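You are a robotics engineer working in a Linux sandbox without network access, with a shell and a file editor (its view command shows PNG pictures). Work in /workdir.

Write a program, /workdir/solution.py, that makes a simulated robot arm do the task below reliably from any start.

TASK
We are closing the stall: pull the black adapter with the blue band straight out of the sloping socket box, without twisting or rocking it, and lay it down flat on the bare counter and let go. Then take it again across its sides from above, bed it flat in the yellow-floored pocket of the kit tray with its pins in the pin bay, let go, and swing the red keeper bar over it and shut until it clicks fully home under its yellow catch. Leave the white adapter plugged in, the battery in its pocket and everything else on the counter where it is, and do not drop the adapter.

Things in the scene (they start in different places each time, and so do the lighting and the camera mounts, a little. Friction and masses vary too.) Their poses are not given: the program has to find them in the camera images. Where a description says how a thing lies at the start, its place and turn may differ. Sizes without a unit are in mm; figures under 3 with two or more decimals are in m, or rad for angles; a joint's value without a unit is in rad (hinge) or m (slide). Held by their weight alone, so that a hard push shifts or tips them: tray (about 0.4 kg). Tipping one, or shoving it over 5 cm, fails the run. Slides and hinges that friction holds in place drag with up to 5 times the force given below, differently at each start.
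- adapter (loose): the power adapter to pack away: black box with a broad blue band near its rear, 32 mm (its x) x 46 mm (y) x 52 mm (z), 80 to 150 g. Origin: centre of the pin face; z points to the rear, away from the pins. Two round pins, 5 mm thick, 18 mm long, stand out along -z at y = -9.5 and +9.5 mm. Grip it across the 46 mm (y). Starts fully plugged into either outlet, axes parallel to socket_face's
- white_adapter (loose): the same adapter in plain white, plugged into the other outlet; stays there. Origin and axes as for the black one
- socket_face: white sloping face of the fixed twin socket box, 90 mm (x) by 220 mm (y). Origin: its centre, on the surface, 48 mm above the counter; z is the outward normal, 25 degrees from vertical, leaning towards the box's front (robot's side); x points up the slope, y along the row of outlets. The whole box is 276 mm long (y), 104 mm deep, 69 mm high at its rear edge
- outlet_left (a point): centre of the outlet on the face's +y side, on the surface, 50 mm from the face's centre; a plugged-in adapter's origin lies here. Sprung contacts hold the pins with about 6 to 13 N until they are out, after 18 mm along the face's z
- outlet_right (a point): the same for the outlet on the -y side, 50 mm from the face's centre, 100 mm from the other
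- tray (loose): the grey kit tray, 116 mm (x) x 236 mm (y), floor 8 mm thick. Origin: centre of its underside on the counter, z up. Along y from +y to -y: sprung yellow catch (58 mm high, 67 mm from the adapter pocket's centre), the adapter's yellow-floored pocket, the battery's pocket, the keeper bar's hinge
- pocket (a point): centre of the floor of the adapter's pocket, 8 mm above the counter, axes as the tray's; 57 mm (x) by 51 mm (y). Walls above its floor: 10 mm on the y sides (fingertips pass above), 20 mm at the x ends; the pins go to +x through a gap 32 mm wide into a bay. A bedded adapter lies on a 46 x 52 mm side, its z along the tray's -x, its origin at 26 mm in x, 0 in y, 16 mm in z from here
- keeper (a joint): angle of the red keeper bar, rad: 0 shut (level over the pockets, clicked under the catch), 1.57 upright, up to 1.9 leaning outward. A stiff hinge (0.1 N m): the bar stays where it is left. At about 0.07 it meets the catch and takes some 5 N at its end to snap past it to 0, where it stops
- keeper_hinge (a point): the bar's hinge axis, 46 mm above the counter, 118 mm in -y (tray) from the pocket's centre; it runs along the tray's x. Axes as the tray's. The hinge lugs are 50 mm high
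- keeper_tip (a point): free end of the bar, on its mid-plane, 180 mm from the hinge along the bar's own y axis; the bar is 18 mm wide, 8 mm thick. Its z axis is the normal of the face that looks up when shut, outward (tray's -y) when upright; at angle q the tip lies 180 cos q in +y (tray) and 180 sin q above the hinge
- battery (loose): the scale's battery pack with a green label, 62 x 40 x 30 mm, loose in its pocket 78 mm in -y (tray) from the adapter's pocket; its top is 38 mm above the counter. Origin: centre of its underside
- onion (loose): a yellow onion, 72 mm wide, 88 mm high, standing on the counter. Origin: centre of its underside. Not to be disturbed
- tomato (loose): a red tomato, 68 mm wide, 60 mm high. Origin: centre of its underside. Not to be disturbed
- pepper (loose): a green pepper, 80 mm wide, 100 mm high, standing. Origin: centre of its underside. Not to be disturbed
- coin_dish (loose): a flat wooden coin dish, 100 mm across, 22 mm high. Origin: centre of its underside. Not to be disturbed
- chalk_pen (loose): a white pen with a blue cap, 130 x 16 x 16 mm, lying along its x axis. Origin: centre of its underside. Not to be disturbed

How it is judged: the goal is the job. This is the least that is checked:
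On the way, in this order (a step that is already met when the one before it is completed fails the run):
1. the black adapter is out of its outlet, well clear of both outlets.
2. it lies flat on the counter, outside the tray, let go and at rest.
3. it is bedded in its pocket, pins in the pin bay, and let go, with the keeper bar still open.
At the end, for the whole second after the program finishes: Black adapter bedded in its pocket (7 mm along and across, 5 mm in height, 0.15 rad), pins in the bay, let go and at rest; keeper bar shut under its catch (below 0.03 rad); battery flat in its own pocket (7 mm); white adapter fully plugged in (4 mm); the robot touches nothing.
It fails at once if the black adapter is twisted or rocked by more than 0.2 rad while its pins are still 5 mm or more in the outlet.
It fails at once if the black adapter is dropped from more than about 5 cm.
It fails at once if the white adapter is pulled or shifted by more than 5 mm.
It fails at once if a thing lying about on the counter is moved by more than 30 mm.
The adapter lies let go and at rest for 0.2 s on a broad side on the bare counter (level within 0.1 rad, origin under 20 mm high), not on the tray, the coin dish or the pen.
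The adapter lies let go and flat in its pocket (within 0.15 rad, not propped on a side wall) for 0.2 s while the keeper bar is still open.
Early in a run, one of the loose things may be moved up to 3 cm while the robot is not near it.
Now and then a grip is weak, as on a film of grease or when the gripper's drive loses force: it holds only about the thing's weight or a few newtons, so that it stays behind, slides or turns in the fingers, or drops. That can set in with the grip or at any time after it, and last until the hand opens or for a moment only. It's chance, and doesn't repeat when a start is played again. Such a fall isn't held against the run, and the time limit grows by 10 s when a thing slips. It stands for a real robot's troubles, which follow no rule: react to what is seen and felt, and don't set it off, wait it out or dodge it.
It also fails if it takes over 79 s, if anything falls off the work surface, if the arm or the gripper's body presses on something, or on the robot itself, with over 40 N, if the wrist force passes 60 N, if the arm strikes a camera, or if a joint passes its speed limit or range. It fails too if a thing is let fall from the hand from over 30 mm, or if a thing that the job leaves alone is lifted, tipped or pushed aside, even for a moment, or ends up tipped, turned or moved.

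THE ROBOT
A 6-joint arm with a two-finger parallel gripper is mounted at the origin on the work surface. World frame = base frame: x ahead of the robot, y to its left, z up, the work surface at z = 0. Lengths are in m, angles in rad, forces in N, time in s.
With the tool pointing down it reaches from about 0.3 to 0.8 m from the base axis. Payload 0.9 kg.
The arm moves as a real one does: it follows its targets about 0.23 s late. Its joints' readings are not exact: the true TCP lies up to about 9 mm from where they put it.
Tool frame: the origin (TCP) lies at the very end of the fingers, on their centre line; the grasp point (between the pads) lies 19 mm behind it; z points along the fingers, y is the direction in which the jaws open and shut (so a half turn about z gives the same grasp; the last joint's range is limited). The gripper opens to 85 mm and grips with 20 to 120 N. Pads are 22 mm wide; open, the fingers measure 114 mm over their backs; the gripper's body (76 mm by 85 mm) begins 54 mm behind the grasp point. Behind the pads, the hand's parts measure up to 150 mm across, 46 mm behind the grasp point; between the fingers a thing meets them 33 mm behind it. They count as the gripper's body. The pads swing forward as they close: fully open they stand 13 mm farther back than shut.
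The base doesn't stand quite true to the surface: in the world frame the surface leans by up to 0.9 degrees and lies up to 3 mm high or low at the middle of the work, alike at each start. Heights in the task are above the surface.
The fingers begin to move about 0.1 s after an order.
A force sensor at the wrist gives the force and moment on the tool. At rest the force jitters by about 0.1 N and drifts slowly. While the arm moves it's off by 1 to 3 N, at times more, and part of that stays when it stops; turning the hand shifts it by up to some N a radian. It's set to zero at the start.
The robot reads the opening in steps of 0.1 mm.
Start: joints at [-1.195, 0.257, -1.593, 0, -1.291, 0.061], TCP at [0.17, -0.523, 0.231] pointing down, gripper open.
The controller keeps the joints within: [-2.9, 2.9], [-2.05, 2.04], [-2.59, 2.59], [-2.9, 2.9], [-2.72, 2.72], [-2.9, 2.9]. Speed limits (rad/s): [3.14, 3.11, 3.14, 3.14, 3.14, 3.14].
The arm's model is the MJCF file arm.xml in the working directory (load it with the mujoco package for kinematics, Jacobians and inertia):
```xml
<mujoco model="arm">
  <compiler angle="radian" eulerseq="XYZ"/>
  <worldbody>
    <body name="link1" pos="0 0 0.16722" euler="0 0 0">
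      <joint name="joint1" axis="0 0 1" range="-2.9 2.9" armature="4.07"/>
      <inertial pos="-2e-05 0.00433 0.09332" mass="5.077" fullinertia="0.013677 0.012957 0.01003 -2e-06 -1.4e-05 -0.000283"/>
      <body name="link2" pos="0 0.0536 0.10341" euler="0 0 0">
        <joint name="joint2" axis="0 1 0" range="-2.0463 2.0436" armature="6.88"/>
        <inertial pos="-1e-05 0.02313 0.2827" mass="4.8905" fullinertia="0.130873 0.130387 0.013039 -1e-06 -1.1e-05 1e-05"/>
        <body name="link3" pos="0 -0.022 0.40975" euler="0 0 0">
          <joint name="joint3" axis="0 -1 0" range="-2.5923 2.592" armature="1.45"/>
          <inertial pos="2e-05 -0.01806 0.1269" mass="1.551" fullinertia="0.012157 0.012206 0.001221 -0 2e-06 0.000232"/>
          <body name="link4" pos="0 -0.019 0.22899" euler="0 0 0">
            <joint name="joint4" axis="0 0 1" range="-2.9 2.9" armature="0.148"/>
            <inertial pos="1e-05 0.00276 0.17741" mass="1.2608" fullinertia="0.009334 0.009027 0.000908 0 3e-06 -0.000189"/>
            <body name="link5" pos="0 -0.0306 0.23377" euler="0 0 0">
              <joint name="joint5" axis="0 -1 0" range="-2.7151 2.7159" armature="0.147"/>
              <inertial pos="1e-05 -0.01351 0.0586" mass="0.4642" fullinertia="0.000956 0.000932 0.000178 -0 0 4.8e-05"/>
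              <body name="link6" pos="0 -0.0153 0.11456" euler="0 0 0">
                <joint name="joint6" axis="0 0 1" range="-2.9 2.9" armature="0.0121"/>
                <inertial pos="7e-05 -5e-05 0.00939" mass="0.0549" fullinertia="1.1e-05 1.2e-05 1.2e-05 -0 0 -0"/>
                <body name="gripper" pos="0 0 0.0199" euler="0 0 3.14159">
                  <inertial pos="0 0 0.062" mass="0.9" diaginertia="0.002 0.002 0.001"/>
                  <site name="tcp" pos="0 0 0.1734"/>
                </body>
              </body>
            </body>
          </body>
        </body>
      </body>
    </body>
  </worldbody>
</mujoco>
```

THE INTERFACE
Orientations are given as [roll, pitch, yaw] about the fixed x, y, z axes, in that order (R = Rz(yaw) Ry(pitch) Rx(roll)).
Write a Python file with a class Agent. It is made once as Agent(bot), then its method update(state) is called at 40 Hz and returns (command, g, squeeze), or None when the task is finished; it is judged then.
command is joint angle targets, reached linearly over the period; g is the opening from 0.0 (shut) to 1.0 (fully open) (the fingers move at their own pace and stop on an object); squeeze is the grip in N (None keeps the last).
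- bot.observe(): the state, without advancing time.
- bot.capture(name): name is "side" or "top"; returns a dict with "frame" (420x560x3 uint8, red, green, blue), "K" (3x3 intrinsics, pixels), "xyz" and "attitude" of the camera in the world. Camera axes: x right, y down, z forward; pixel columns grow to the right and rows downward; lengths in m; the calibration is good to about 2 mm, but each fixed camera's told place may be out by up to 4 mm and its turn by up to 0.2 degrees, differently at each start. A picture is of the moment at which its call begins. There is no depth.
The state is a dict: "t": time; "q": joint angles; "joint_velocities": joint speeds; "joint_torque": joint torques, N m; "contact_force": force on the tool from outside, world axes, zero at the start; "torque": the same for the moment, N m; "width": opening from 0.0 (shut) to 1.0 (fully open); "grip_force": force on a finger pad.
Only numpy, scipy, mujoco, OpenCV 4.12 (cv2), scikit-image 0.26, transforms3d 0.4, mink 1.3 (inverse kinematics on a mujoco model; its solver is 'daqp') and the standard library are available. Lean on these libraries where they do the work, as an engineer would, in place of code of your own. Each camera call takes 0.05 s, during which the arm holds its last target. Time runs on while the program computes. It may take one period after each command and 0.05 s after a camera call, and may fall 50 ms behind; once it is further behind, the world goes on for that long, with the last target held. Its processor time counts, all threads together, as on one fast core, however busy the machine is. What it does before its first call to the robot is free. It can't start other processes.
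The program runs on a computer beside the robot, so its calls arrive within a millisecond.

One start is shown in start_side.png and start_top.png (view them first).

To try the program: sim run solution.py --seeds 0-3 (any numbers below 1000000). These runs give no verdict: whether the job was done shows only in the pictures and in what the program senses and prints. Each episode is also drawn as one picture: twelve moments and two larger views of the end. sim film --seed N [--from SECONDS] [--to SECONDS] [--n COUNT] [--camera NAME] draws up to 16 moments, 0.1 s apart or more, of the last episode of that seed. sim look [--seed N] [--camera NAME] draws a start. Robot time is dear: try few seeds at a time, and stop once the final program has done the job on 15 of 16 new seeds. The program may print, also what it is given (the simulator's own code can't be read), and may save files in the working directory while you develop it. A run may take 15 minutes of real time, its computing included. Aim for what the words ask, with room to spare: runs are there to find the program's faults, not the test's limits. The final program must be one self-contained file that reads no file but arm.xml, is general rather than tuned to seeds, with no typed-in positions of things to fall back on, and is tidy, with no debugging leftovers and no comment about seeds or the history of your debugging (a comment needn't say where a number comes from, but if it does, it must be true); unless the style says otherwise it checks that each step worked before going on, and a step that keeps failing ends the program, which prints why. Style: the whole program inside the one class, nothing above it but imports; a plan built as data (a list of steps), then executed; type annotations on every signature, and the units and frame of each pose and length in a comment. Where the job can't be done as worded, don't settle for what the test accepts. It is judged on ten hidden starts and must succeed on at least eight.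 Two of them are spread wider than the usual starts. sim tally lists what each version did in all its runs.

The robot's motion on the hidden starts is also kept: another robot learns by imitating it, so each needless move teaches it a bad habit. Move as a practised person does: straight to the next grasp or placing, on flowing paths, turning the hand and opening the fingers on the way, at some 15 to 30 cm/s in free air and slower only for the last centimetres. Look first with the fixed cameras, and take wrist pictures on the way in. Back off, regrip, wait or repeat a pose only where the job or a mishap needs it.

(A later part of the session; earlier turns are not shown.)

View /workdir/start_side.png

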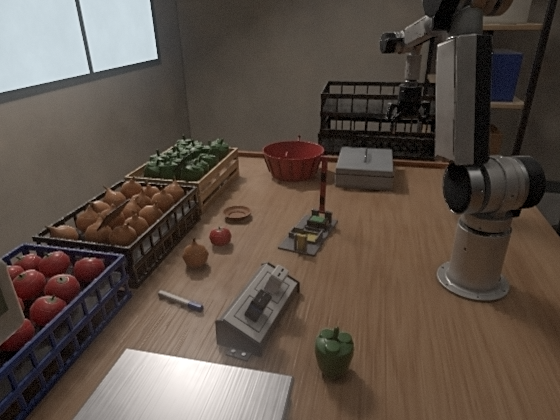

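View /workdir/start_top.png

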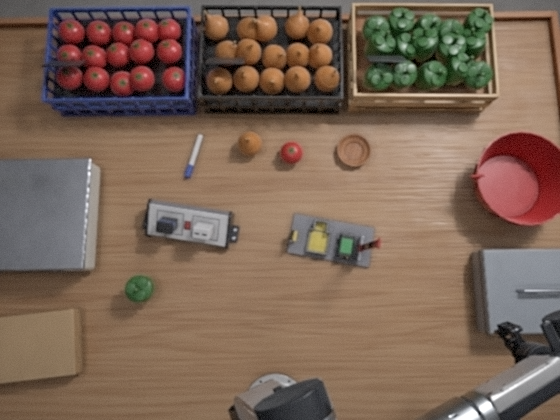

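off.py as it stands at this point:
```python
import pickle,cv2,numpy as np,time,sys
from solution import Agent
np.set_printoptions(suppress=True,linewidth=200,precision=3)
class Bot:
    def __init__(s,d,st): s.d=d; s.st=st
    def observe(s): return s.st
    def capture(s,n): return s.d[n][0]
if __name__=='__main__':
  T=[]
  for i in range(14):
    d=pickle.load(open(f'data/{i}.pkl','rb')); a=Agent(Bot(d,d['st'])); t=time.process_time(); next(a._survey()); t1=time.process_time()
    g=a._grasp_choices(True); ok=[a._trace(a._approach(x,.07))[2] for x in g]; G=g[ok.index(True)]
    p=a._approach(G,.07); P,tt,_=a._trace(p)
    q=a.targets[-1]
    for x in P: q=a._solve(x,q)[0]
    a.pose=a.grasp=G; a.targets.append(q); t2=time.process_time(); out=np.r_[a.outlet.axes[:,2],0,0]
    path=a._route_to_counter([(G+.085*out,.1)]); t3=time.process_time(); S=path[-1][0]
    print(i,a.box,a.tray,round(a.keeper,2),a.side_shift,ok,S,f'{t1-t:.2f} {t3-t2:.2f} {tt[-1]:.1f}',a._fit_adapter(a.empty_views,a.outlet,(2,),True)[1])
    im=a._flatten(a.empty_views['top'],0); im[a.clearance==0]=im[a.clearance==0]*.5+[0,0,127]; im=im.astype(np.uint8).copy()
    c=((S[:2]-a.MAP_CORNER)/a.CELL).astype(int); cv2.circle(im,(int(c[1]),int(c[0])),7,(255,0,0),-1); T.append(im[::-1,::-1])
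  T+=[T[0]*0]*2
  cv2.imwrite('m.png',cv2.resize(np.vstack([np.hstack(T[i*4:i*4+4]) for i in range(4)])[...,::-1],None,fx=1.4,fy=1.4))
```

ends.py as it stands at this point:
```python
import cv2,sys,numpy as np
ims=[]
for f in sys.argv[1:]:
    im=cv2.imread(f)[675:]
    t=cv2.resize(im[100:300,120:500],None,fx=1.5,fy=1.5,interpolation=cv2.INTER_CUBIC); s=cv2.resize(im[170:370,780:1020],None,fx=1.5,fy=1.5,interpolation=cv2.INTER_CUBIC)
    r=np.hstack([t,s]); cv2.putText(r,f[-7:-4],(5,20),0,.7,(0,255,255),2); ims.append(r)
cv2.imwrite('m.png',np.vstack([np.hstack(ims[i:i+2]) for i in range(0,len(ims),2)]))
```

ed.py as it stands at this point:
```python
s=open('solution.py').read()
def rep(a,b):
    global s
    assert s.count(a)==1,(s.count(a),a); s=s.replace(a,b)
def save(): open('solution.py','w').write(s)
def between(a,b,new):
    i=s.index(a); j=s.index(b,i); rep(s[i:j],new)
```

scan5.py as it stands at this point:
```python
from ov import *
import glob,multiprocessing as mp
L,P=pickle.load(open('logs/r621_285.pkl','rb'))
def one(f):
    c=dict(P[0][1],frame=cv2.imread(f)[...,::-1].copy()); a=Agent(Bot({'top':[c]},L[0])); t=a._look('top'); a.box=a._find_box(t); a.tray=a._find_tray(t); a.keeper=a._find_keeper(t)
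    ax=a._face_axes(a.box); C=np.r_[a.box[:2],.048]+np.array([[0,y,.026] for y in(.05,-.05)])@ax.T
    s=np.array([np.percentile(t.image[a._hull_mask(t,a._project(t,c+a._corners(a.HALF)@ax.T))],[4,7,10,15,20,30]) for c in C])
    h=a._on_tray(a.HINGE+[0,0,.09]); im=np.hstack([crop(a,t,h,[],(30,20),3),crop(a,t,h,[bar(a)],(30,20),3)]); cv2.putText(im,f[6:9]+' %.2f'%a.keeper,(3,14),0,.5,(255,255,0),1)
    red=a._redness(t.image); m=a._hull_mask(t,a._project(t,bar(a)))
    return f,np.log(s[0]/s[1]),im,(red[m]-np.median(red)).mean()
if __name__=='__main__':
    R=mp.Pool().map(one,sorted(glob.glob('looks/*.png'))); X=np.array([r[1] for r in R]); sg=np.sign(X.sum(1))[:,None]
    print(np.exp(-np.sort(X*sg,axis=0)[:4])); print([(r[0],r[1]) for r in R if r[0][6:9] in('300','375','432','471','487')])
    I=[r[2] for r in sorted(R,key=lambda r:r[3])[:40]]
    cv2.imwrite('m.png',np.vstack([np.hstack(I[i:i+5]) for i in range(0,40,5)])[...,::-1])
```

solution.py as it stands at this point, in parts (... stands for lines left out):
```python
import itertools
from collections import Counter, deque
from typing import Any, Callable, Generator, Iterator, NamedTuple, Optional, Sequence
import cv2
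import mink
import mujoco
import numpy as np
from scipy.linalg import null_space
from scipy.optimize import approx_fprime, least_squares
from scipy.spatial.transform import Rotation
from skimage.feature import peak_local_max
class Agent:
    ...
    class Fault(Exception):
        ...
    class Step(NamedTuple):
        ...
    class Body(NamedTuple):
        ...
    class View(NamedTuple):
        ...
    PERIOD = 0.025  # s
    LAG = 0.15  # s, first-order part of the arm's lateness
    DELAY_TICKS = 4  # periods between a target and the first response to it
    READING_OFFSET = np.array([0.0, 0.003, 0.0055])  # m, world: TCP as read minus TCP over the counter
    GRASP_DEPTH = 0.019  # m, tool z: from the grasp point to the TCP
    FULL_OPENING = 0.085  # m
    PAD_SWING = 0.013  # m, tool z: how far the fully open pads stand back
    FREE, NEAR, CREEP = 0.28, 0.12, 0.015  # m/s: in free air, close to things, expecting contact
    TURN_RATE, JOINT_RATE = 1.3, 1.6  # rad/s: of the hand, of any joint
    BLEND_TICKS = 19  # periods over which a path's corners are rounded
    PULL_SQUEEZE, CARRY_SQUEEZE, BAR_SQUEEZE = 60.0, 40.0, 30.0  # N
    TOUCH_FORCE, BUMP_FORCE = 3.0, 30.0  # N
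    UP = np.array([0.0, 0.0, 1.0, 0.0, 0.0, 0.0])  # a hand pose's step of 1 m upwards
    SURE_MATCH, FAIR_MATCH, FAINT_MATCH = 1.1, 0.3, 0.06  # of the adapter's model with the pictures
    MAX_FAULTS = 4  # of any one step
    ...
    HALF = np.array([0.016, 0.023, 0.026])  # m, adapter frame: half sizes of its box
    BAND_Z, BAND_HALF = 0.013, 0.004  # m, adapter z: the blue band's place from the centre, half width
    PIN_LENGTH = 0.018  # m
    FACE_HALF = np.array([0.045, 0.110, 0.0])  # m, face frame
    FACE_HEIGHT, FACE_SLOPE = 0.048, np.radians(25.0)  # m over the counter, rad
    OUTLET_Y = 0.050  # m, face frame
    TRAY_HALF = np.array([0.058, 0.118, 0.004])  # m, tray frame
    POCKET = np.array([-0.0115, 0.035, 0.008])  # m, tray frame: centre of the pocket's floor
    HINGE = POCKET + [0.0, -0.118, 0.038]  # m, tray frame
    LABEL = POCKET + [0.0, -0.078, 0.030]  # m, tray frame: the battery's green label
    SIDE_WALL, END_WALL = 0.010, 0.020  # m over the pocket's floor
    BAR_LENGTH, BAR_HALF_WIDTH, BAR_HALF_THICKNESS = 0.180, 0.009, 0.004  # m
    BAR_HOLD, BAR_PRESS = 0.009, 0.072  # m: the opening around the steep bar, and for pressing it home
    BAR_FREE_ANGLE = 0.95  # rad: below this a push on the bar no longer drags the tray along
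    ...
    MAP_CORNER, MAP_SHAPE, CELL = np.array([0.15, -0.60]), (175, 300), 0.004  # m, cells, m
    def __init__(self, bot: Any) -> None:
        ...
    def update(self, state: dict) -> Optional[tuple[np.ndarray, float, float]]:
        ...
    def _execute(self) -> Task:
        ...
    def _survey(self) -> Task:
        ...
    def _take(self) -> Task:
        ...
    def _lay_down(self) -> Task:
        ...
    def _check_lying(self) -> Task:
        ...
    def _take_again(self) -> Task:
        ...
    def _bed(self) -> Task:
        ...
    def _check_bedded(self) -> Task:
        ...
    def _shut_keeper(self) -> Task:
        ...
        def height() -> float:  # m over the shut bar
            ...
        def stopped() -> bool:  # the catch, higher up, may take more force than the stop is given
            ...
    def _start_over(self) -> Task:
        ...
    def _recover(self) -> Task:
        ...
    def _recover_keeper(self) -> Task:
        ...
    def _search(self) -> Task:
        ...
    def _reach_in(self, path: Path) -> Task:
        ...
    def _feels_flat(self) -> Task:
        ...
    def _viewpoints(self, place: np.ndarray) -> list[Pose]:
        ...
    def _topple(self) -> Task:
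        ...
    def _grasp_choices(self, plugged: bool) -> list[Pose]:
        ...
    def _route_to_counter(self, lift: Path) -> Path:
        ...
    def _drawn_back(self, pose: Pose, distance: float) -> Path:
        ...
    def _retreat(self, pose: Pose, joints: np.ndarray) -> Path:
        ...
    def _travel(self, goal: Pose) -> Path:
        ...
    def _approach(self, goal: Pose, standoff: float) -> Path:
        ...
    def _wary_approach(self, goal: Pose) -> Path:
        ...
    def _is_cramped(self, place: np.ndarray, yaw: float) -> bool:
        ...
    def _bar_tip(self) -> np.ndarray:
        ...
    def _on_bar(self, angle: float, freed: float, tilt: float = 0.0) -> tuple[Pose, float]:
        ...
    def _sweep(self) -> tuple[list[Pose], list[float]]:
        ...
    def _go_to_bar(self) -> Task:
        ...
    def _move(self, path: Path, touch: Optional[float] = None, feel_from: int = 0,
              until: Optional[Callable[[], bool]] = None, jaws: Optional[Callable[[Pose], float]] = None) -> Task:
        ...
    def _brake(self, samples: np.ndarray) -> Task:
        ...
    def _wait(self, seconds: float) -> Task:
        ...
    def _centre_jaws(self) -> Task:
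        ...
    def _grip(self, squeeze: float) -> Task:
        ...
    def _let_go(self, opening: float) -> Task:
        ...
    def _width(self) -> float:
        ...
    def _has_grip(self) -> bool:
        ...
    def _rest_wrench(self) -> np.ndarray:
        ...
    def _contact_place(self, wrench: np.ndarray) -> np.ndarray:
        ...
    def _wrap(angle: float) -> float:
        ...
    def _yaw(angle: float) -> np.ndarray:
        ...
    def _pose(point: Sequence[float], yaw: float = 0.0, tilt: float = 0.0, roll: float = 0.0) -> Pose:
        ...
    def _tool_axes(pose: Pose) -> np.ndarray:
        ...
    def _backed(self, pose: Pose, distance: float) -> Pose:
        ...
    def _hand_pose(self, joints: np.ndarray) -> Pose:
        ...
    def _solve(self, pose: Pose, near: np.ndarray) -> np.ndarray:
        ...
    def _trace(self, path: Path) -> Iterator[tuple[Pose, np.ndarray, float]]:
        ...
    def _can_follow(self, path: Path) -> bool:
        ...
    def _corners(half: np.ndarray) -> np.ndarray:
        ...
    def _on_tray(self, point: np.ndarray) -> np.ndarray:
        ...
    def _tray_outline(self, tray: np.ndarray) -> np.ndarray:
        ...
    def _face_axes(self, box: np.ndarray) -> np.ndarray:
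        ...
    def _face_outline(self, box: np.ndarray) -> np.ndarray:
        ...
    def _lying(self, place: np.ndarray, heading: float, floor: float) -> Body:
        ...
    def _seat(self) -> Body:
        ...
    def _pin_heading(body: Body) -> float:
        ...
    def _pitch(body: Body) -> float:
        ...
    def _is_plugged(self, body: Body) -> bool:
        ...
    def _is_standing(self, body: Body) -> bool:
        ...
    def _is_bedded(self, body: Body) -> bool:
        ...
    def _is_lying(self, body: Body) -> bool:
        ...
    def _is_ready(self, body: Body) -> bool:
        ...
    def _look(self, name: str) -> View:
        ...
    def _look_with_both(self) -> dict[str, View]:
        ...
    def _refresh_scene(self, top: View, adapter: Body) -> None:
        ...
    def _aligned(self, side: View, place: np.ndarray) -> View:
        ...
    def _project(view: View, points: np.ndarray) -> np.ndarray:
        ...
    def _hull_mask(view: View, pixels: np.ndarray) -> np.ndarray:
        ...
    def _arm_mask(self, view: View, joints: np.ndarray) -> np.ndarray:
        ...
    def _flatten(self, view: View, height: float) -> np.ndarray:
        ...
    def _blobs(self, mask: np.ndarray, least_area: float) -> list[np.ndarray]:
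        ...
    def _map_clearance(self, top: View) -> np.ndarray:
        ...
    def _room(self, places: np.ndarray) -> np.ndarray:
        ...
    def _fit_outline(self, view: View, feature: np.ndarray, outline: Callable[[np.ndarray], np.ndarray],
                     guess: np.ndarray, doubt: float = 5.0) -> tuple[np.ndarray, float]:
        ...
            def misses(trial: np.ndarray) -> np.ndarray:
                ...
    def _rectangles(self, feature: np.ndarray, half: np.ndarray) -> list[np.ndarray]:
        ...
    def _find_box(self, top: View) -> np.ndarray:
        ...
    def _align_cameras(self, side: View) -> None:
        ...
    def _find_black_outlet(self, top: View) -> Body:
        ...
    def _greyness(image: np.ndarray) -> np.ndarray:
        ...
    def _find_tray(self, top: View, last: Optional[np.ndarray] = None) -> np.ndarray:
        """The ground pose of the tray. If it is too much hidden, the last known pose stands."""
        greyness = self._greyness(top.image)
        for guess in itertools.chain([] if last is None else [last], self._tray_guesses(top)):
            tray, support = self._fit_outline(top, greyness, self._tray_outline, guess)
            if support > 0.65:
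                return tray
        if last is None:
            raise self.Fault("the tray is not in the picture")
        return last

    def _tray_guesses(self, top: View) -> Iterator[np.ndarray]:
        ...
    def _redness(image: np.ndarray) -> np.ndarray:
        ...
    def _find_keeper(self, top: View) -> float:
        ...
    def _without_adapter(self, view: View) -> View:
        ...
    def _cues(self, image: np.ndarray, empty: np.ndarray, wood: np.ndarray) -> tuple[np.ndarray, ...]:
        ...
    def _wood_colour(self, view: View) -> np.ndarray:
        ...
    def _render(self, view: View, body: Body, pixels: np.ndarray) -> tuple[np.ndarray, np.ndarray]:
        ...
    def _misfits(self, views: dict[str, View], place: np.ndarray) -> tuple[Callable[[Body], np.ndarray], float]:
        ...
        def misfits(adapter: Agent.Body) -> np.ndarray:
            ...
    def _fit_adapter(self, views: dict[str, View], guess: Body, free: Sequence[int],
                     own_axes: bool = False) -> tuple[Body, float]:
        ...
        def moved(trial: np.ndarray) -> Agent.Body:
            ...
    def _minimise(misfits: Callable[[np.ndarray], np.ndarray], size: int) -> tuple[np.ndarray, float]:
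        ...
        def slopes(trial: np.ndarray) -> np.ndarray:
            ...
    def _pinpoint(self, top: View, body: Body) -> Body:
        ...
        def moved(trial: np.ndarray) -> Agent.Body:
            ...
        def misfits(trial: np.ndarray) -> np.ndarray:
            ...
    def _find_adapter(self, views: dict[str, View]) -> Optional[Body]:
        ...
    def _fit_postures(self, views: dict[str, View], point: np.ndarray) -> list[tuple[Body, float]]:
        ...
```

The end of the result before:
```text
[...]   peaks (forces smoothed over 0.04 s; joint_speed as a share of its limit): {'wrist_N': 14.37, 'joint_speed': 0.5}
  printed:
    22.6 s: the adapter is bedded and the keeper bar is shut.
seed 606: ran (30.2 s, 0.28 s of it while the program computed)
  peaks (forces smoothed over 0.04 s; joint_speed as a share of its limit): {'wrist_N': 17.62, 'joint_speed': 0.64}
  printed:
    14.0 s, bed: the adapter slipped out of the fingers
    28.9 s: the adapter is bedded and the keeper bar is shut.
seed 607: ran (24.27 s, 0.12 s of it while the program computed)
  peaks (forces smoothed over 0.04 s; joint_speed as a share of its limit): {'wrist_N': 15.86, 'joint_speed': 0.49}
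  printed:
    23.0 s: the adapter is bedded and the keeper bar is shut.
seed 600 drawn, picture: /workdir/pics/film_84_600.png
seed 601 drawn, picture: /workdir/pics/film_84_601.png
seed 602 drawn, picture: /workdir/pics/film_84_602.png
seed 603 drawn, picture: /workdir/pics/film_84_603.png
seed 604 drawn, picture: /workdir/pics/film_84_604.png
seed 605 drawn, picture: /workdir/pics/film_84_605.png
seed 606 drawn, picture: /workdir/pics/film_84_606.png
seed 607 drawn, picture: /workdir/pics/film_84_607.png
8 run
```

```bash
cd /workdir && cat > scan7.py <<'E'
from off import *
import glob,multiprocessing as mp
def one(f):
    L,P=pickle.load(open(f,'rb')); b=Bot({'top':[P[0][1]],'side':[P[1][1]]},L[0]); a=Agent(b); next(a._survey()); bad=[]; n=0
    for nm,c,st,tag in [p for p in P if p[0]=='top' and p[3] in('take','check_lying','lift','pull')][:2]:
        b.d['top']=[c]; a.state=st; t=a._look('top'); T=a._find_tray(t,a.tray)
        for d in(.008,.012,.016,.02,.025,.03):
            for ang in np.arange(8)*np.pi/4:
                r=a._find_tray(t,T+d*np.r_[np.cos(ang+T[2]),np.sin(ang+T[2]),0]); n+=1
                if np.linalg.norm((r-T)[:2])>.0015: bad.append((tag,d,round(ang,1),round(np.linalg.norm((r-T)[:2])*1000)))
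    return f,n,bad
if __name__=='__main__':
    R=mp.Pool().map(one,glob.glob('logs/r*.pkl'))
    for f,n,b in R:
        if b: print(f,n,len(b),[(x[0][0],x[1],float(x[2]),x[3]) for x in b[:8]])
    print(sum(r[1] for r in R),sum(len(r[2]) for r in R))
E
python scan7.py; python ends.py pics/film_84_60[0-7].png
```

View /workdir/m.png

```text
logs/r549_175.pkl 96 11 [('t', 0.025, 0.0, 2), ('t', 0.025, 3.9, 26), ('t', 0.025, 4.7, 26), ('t', 0.03, 4.7, 26), ('t', 0.03, 5.5, 5), ('c', 0.025, 1.6, 2), ('c', 0.025, 4.7, 26), ('c', 0.03, 0.8, 7)]
logs/r654_168.pkl 96 17 [('t', 0.025, 1.6, 38), ('t', 0.025, 2.4, 8), ('t', 0.025, 4.7, 29), ('t', 0.03, 0.8, 31), ('t', 0.03, 1.6, 38), ('t', 0.03, 2.4, 32), ('t', 0.03, 3.9, 29), ('t', 0.03, 4.7, 29)]
logs/r465_214.pkl 96 10 [('t', 0.025, 4.7, 28), ('t', 0.03, 0.0, 5), ('t', 0.03, 3.9, 8), ('t', 0.03, 4.7, 28), ('c', 0.025, 4.7, 28), ('c', 0.03, 1.6, 27), ('c', 0.03, 2.4, 8), ('c', 0.03, 3.9, 28)]
logs/r469_296.pkl 96 8 [('t', 0.025, 4.7, 2), ('t', 0.03, 4.7, 22), ('c', 0.016, 3.9, 2), ('c', 0.02, 2.4, 4), ('c', 0.025, 4.7, 2), ('c', 0.03, 0.8, 3), ('c', 0.03, 4.7, 22), ('c', 0.03, 5.5, 22)]
logs/r502_324.pkl 96 6 [('t', 0.03, 0.8, 5), ('c', 0.02, 5.5, 5), ('c', 0.025, 4.7, 26), ('c', 0.03, 0.8, 4), ('c', 0.03, 4.7, 26), ('c', 0.03, 5.5, 26)]
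logs/r438_248.pkl 96 7 [('t', 0.02, 0.8, 5), ('t', 0.02, 2.4, 5), ('t', 0.03, 4.7, 32), ('t', 0.03, 5.5, 11), ('c', 0.02, 2.4, 4), ('c', 0.025, 3.9, 7), ('c', 0.03, 4.7, 32)]
logs/r513_203.pkl 96 9 [('t', 0.02, 3.9, 2), ('t', 0.02, 5.5, 3), ('t', 0.025, 2.4, 4), ('t', 0.025, 4.7, 29), ('t', 0.03, 4.7, 29), ('c', 0.025, 0.8, 3), ('c', 0.025, 3.9, 5), ('c', 0.03, 2.4, 12)]
logs/r499_150.pkl 96 7 [('t', 0.02, 0.8, 3), ('t', 0.025, 1.6, 2), ('t', 0.025, 3.9, 7), ('t', 0.025, 4.7, 2), ('t', 0.03, 2.4, 7), ('t', 0.03, 5.5, 14), ('c', 0.025, 1.6, 2)]
logs/r621_285.pkl 96 12 [('t', 0.02, 2.4, 3), ('t', 0.02, 5.5, 3), ('t', 0.025, 0.0, 2), ('t', 0.025, 1.6, 7), ('t', 0.03, 2.4, 21), ('t', 0.03, 3.9, 3), ('t', 0.03, 5.5, 9), ('c', 0.02, 2.4, 3)]
logs/r583_264.pkl 96 11 [('t', 0.016, 5.5, 3), ('t', 0.02, 5.5, 3), ('t', 0.025, 1.6, 2), ('t', 0.025, 4.7, 2), ('t', 0.025, 5.5, 4), ('t', 0.03, 4.7, 29), ('t', 0.03, 5.5, 29), ('c', 0.016, 2.4, 2)]
logs/r534_138.pkl 96 5 [('t', 0.025, 3.9, 5), ('t', 0.03, 4.7, 28), ('c', 0.025, 4.7, 28), ('c', 0.03, 1.6, 11), ('c', 0.03, 4.7, 28)]
logs/r650_267.pkl 96 10 [('t', 0.025, 0.8, 5), ('t', 0.025, 4.7, 29), ('t', 0.03, 0.8, 2), ('t', 0.03, 4.7, 29), ('c', 0.02, 0.8, 2), ('c', 0.025, 0.8, 6), ('c', 0.025, 4.7, 29), ('c', 0.025, 5.5, 4)]
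logs/r542_298.pkl 96 8 [('t', 0.025, 4.7, 27), ('t', 0.03, 3.9, 2), ('t', 0.03, 4.7, 27), ('c', 0.025, 2.4, 3), ('c', 0.025, 4.7, 27), ('c', 0.03, 3.9, 3), ('c', 0.03, 4.7, 27), ('c', 0.03, 5.5, 27)]
logs/r630_135.pkl 96 13 [('t', 0.02, 5.5, 6), ('t', 0.025, 3.9, 2), ('t', 0.025, 4.7, 27), ('t', 0.03, 0.8, 2), ('t', 0.03, 3.9, 2), ('t', 0.03, 4.7, 27), ('t', 0.03, 5.5, 27), ('c', 0.016, 5.5, 2)]
logs/r447_291.pkl 96 9 [('t', 0.02, 2.4, 7), ('t', 0.025, 4.7, 28), ('t', 0.025, 5.5, 28), ('t', 0.03, 1.6, 18), ('t', 0.03, 4.7, 28), ('c', 0.016, 5.5, 4), ('c', 0.025, 3.9, 6), ('c', 0.025, 4.7, 28)]
logs/r516_301.pkl 96 17 [('t', 0.016, 3.9, 2), ('t', 0.02, 0.8, 4), ('t', 0.02, 5.5, 3), ('t', 0.025, 0.8, 2), ('t', 0.025, 4.7, 30), ('t', 0.03, 2.4, 10), ('t', 0.03, 3.9, 2), ('t', 0.03, 4.7, 30)]
logs/r528_166.pkl 96 6 [('t', 0.025, 1.6, 2), ('t', 0.025, 4.7, 2), ('c', 0.025, 1.6, 3), ('c', 0.025, 3.9, 2), ('c', 0.025, 4.7, 2), ('c', 0.03, 3.9, 6)]
logs/r565_173.pkl 96 10 [('t', 0.025, 0.8, 6), ('t', 0.025, 3.9, 7), ('t', 0.025, 4.7, 2), ('t', 0.03, 2.4, 2), ('t', 0.03, 4.7, 32), ('c', 0.012, 0.8, 3), ('c', 0.02, 3.9, 7), ('c', 0.025, 4.7, 2)]
logs/r581_227.pkl 96 8 [('t', 0.02, 3.9, 2), ('t', 0.025, 4.7, 28), ('t', 0.03, 0.8, 8), ('t', 0.03, 2.4, 3), ('t', 0.03, 3.9, 27), ('t', 0.03, 4.7, 28), ('t', 0.03, 5.5, 23), ('c', 0.02, 2.4, 2)]
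logs/r502_234.pkl 96 14 [('t', 0.02, 2.4, 8), ('t', 0.025, 1.6, 22), ('t', 0.03, 3.9, 4), ('t', 0.03, 4.7, 25), ('t', 0.03, 5.5, 25), ('c', 0.02, 0.8, 3), ('c', 0.02, 2.4, 9), ('c', 0.02, 3.9, 2)]
logs/r452_171.pkl 96 7 [('t', 0.016, 2.4, 2), ('t', 0.016, 5.5, 3), ('t', 0.025, 4.7, 3), ('t', 0.03, 4.7, 21), ('c', 0.025, 4.7, 3), ('c', 0.03, 4.7, 21), ('c', 0.03, 5.5, 21)]
logs/r674_135.pkl 96 15 [('t', 0.02, 3.9, 2), ('t', 0.02, 5.5, 6), ('t', 0.025, 1.6, 2), ('t', 0.025, 2.4, 7), ('t', 0.025, 4.7, 28), ('t', 0.025, 5.5, 6), ('t', 0.03, 2.4, 8), ('t', 0.03, 4.7, 28)]
logs/r539_222.pkl 96 21 [('t', 0.02, 2.4, 3), ('t', 0.02, 3.9, 3), ('t', 0.025, 0.8, 6), ('t', 0.025, 2.4, 3), ('t', 0.025, 3.9, 8), ('t', 0.025, 4.7, 30), ('t', 0.03, 0.8, 5), ('t', 0.03, 2.4, 10)]
logs/r545_244.pkl 96 14 [('t', 0.016, 5.5, 2), ('t', 0.02, 4.7, 23), ('t', 0.025, 1.6, 2), ('t', 0.025, 3.9, 23), ('t', 0.025, 4.7, 2), ('t', 0.025, 5.5, 23), ('t', 0.03, 1.6, 21), ('t', 0.03, 3.9, 23)]
logs/r463_289.pkl 96 13 [('t', 0.025, 1.6, 2), ('t', 0.03, 0.8, 2), ('t', 0.03, 1.6, 11), ('t', 0.03, 3.9, 25), ('t', 0.03, 4.7, 25), ('t', 0.03, 5.5, 25), ('c', 0.016, 5.5, 5), ('c', 0.02, 5.5, 3)]
logs/r449_305.pkl 96 5 [('t', 0.025, 4.7, 2), ('t', 0.03, 4.7, 32), ('c', 0.025, 4.7, 2), ('c', 0.03, 4.7, 32), ('c', 0.03, 5.5, 8)]
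logs/r490_160.pkl 96 54 [('t', 0.02, 2.4, 28), ('t', 0.02, 4.7, 25), ('t', 0.02, 5.5, 4), ('t', 0.025, 1.6, 2), ('t', 0.025, 4.7, 28), ('t', 0.03, 3.9, 28), ('c', 0.008, 0.0, 8), ('c', 0.008, 0.8, 8)]
logs/r429_110.pkl 96 13 [('t', 0.025, 0.8, 2), ('t', 0.025, 1.6, 2), ('t', 0.025, 2.4, 6), ('t', 0.025, 4.7, 28), ('t', 0.03, 2.4, 4), ('t', 0.03, 3.9, 29), ('t', 0.03, 4.7, 28), ('c', 0.016, 3.9, 4)]
logs/r635_115.pkl 96 51 [('t', 0.025, 0.8, 2), ('t', 0.025, 4.7, 3), ('t', 0.03, 4.7, 22), ('c', 0.008, 0.0, 8), ('c', 0.008, 0.8, 8), ('c', 0.008, 1.6, 8), ('c', 0.008, 2.4, 8), ('c', 0.008, 3.1, 8)]
logs/r596_171.pkl 96 15 [('t', 0.02, 5.5, 6), ('t', 0.025, 1.6, 2), ('t', 0.025, 2.4, 22), ('t', 0.025, 4.7, 3), ('t', 0.025, 5.5, 10), ('t', 0.03, 0.8, 2), ('t', 0.03, 4.7, 22), ('t', 0.03, 5.5, 22)]
2880 406
```

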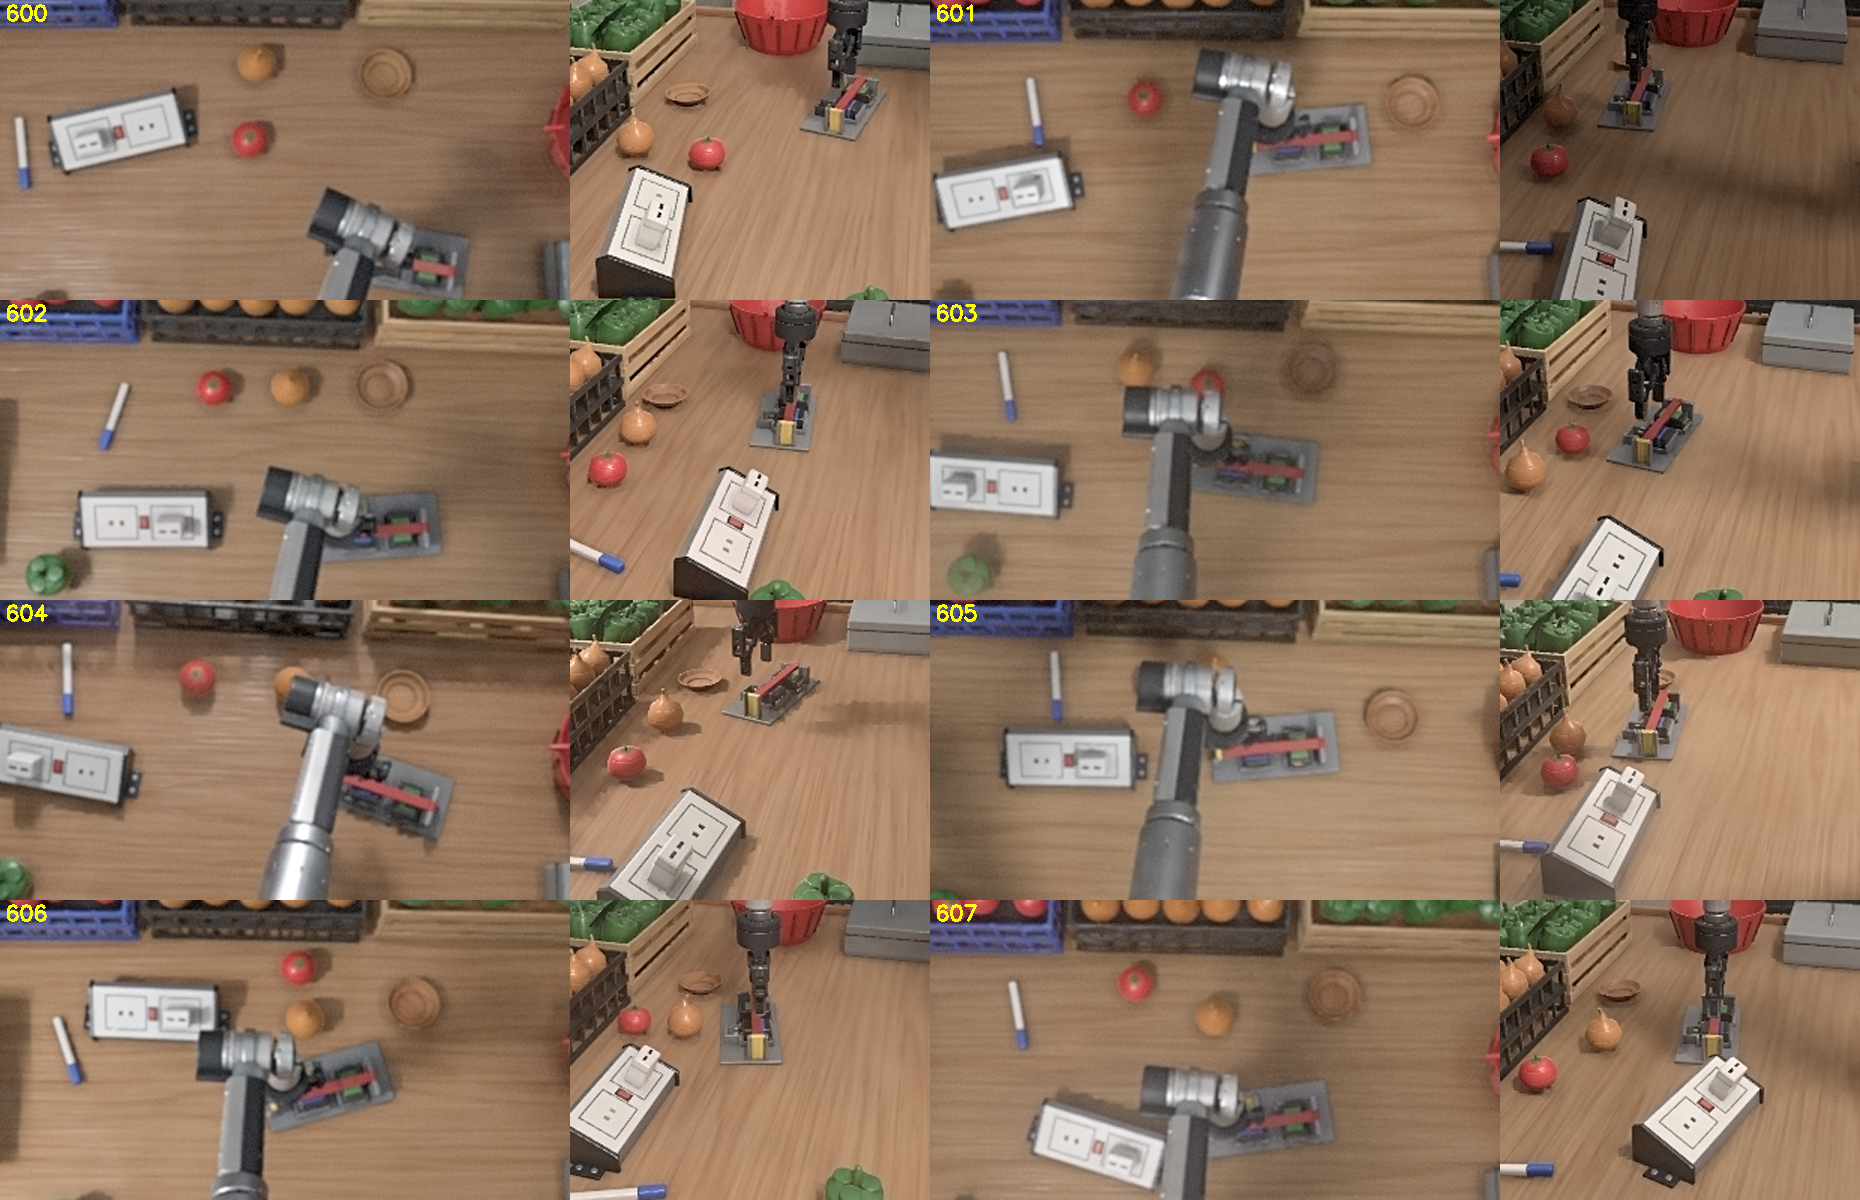

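```bash
cd /workdir && python - <<'E'
from ed import *
between('''        for guess in itertools.chain([] if last''','''        if last is None:
            raise self.Fault("the tray is not''','''        tray, support = (last, 0.0) if last is None else self._fit_outline(top, greyness, self._tray_outline, last)
        if support < 0.85 or np.linalg.norm((tray - last)[:2]) > 0.003:  # it may have been moved: search afresh
            guesses = itertools.islice(self._tray_guesses(top), 2)
            fits = [self._fit_outline(top, greyness, self._tray_outline, guess) for guess in guesses]
            tray, support = max([(tray, support), *fits], key=lambda fit: fit[1])
        if support > 0.65:
            return tray
''')
save()
E
python scan7.py; cat > scan8.py <<'E'
from off import *
import glob,multiprocessing as mp
L,P=pickle.load(open('logs/r621_285.pkl','rb'))
def one(f):
    c=dict(P[0][1],frame=cv2.imread(f)[...,::-1].copy()); a=Agent(Bot({'top':[c],'side':[P[1][1]]},L[0])); a._align_cameras=lambda s:None
    try:
        next(a._survey()); p=next(p for p in (a._approach(g,.07) for g in a._grasp_choices(True)) if a._can_follow(p))
        *_,(g,q,_)=a._trace(p); a.pose=a.grasp=g; a.targets.append(q); t=time.process_time()
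        S=a._route_to_counter([(a.pose+.085*a._pose(a.outlet.axes[:,2]),.1)])[-1][0]; t=time.process_time()-t; a._sweep()
    except a.Fault as e: print(f,e); return None
    im=a._flatten(a.empty_views['top'],0); im[a.clearance==0]=im[a.clearance==0]*.5+[0,0,127]; im=im.astype(np.uint8).copy()
    c=((S[:2]-a.MAP_CORNER)/a.CELL).astype(int); cv2.circle(im,(int(c[1]),int(c[0])),7,(255,0,0),-1); im=im[::-1,::-1].copy(); cv2.putText(im,f[6:9],(3,170),0,.5,(255,255,0),1)
    return f,np.linalg.norm(S[:2]-a._seat().centre[:2]),S[4],t,a._room(S[:2]),im
if __name__=='__main__':
    R=[r for r in mp.Pool().map(one,sorted(glob.glob('looks/*.png'))) if r]; print(len(R)); print(np.percentile([r[1:5] for r in R],[0,5,50,95,100],axis=0))
    I=[r[5] for r in sorted(R,key=lambda r:-r[1])[:8]+sorted(R,key=lambda r:r[4])[:8]]
    cv2.imwrite('m.png',cv2.resize(np.vstack([np.hstack(I[i:i+4]) for i in range(0,16,4)])[...,::-1],None,fx=1.4,fy=1.4))
E
python scan8.py
```

View /workdir/m.png

```text
logs/r549_175.pkl 96 3 [('t', 0.025, 0.0, 2), ('c', 0.025, 1.6, 2), ('c', 0.03, 2.4, 2)]
logs/r654_168.pkl 96 3 [('c', 0.025, 2.4, 5), ('c', 0.03, 0.8, 2), ('c', 0.03, 5.5, 2)]
logs/r469_296.pkl 96 5 [('t', 0.025, 4.7, 2), ('c', 0.016, 3.9, 2), ('c', 0.02, 2.4, 4), ('c', 0.025, 4.7, 2), ('c', 0.03, 0.8, 3)]
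logs/r502_324.pkl 96 2 [('c', 0.02, 5.5, 5), ('c', 0.03, 0.8, 4)]
logs/r513_203.pkl 96 2 [('t', 0.02, 3.9, 2), ('c', 0.025, 0.8, 3)]
logs/r499_150.pkl 96 4 [('t', 0.02, 0.8, 3), ('t', 0.025, 1.6, 2), ('t', 0.025, 4.7, 2), ('c', 0.025, 1.6, 2)]
logs/r621_285.pkl 96 4 [('t', 0.02, 2.4, 3), ('t', 0.02, 5.5, 3), ('t', 0.03, 3.9, 3), ('c', 0.02, 5.5, 2)]
logs/r583_264.pkl 96 5 [('t', 0.016, 5.5, 3), ('t', 0.02, 5.5, 3), ('t', 0.025, 1.6, 2), ('t', 0.025, 4.7, 2), ('c', 0.016, 2.4, 2)]
logs/r534_138.pkl 96 1 [('t', 0.025, 3.9, 5)]
logs/r650_267.pkl 96 1 [('c', 0.02, 0.8, 2)]
logs/r542_298.pkl 96 3 [('t', 0.03, 3.9, 2), ('c', 0.025, 2.4, 3), ('c', 0.03, 3.9, 3)]
logs/r630_135.pkl 96 2 [('t', 0.03, 0.8, 2), ('c', 0.016, 5.5, 2)]
logs/r447_291.pkl 96 1 [('t', 0.02, 2.4, 7)]
logs/r516_301.pkl 96 5 [('t', 0.016, 3.9, 2), ('t', 0.03, 3.9, 2), ('c', 0.016, 0.8, 2), ('c', 0.03, 2.4, 5), ('c', 0.03, 3.9, 2)]
logs/r528_166.pkl 96 4 [('t', 0.025, 1.6, 2), ('t', 0.025, 4.7, 2), ('c', 0.025, 3.9, 2), ('c', 0.03, 3.9, 6)]
logs/r565_173.pkl 96 3 [('t', 0.025, 4.7, 2), ('c', 0.012, 0.8, 3), ('c', 0.025, 4.7, 2)]
logs/r502_234.pkl 96 1 [('c', 0.02, 0.8, 3)]
logs/r452_171.pkl 96 3 [('t', 0.016, 2.4, 2), ('t', 0.025, 4.7, 3), ('c', 0.025, 4.7, 3)]
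logs/r674_135.pkl 96 3 [('t', 0.02, 3.9, 2), ('t', 0.025, 1.6, 2), ('c', 0.025, 1.6, 2)]
logs/r539_222.pkl 96 8 [('t', 0.02, 2.4, 3), ('t', 0.02, 3.9, 3), ('t', 0.025, 2.4, 3), ('t', 0.03, 3.9, 2), ('c', 0.02, 2.4, 3), ('c', 0.025, 2.4, 4), ('c', 0.025, 5.5, 2), ('c', 0.03, 0.8, 2)]
logs/r545_244.pkl 96 1 [('t', 0.025, 1.6, 2)]
logs/r463_289.pkl 96 1 [('t', 0.03, 0.8, 2)]
logs/r490_160.pkl 96 50 [('t', 0.02, 5.5, 4), ('t', 0.025, 1.6, 2), ('c', 0.008, 0.0, 8), ('c', 0.008, 0.8, 8), ('c', 0.008, 1.6, 8), ('c', 0.008, 2.4, 8), ('c', 0.008, 3.1, 8), ('c', 0.008, 3.9, 8)]
logs/r429_110.pkl 96 4 [('t', 0.025, 0.8, 3), ('t', 0.025, 1.6, 2), ('t', 0.03, 2.4, 3), ('c', 0.016, 3.9, 2)]
logs/r635_115.pkl 96 49 [('t', 0.025, 0.8, 2), ('c', 0.008, 0.0, 8), ('c', 0.008, 0.8, 8), ('c', 0.008, 1.6, 8), ('c', 0.008, 2.4, 8), ('c', 0.008, 3.1, 8), ('c', 0.008, 3.9, 8), ('c', 0.008, 4.7, 8)]
logs/r596_171.pkl 96 6 [('t', 0.025, 1.6, 2), ('t', 0.025, 4.7, 3), ('t', 0.03, 0.8, 2), ('t', 0.02, 5.5, 3), ('t', 0.025, 1.6, 2), ('t', 0.025, 4.7, 3)]
2880 174
200
[[0.134 0.397 0.006 0.065]
 [0.147 0.397 0.007 0.074]
 [0.177 0.397 0.008 0.082]
 [0.23  0.454 0.025 0.097]
 [0.319 0.624 0.143 0.119]]
```

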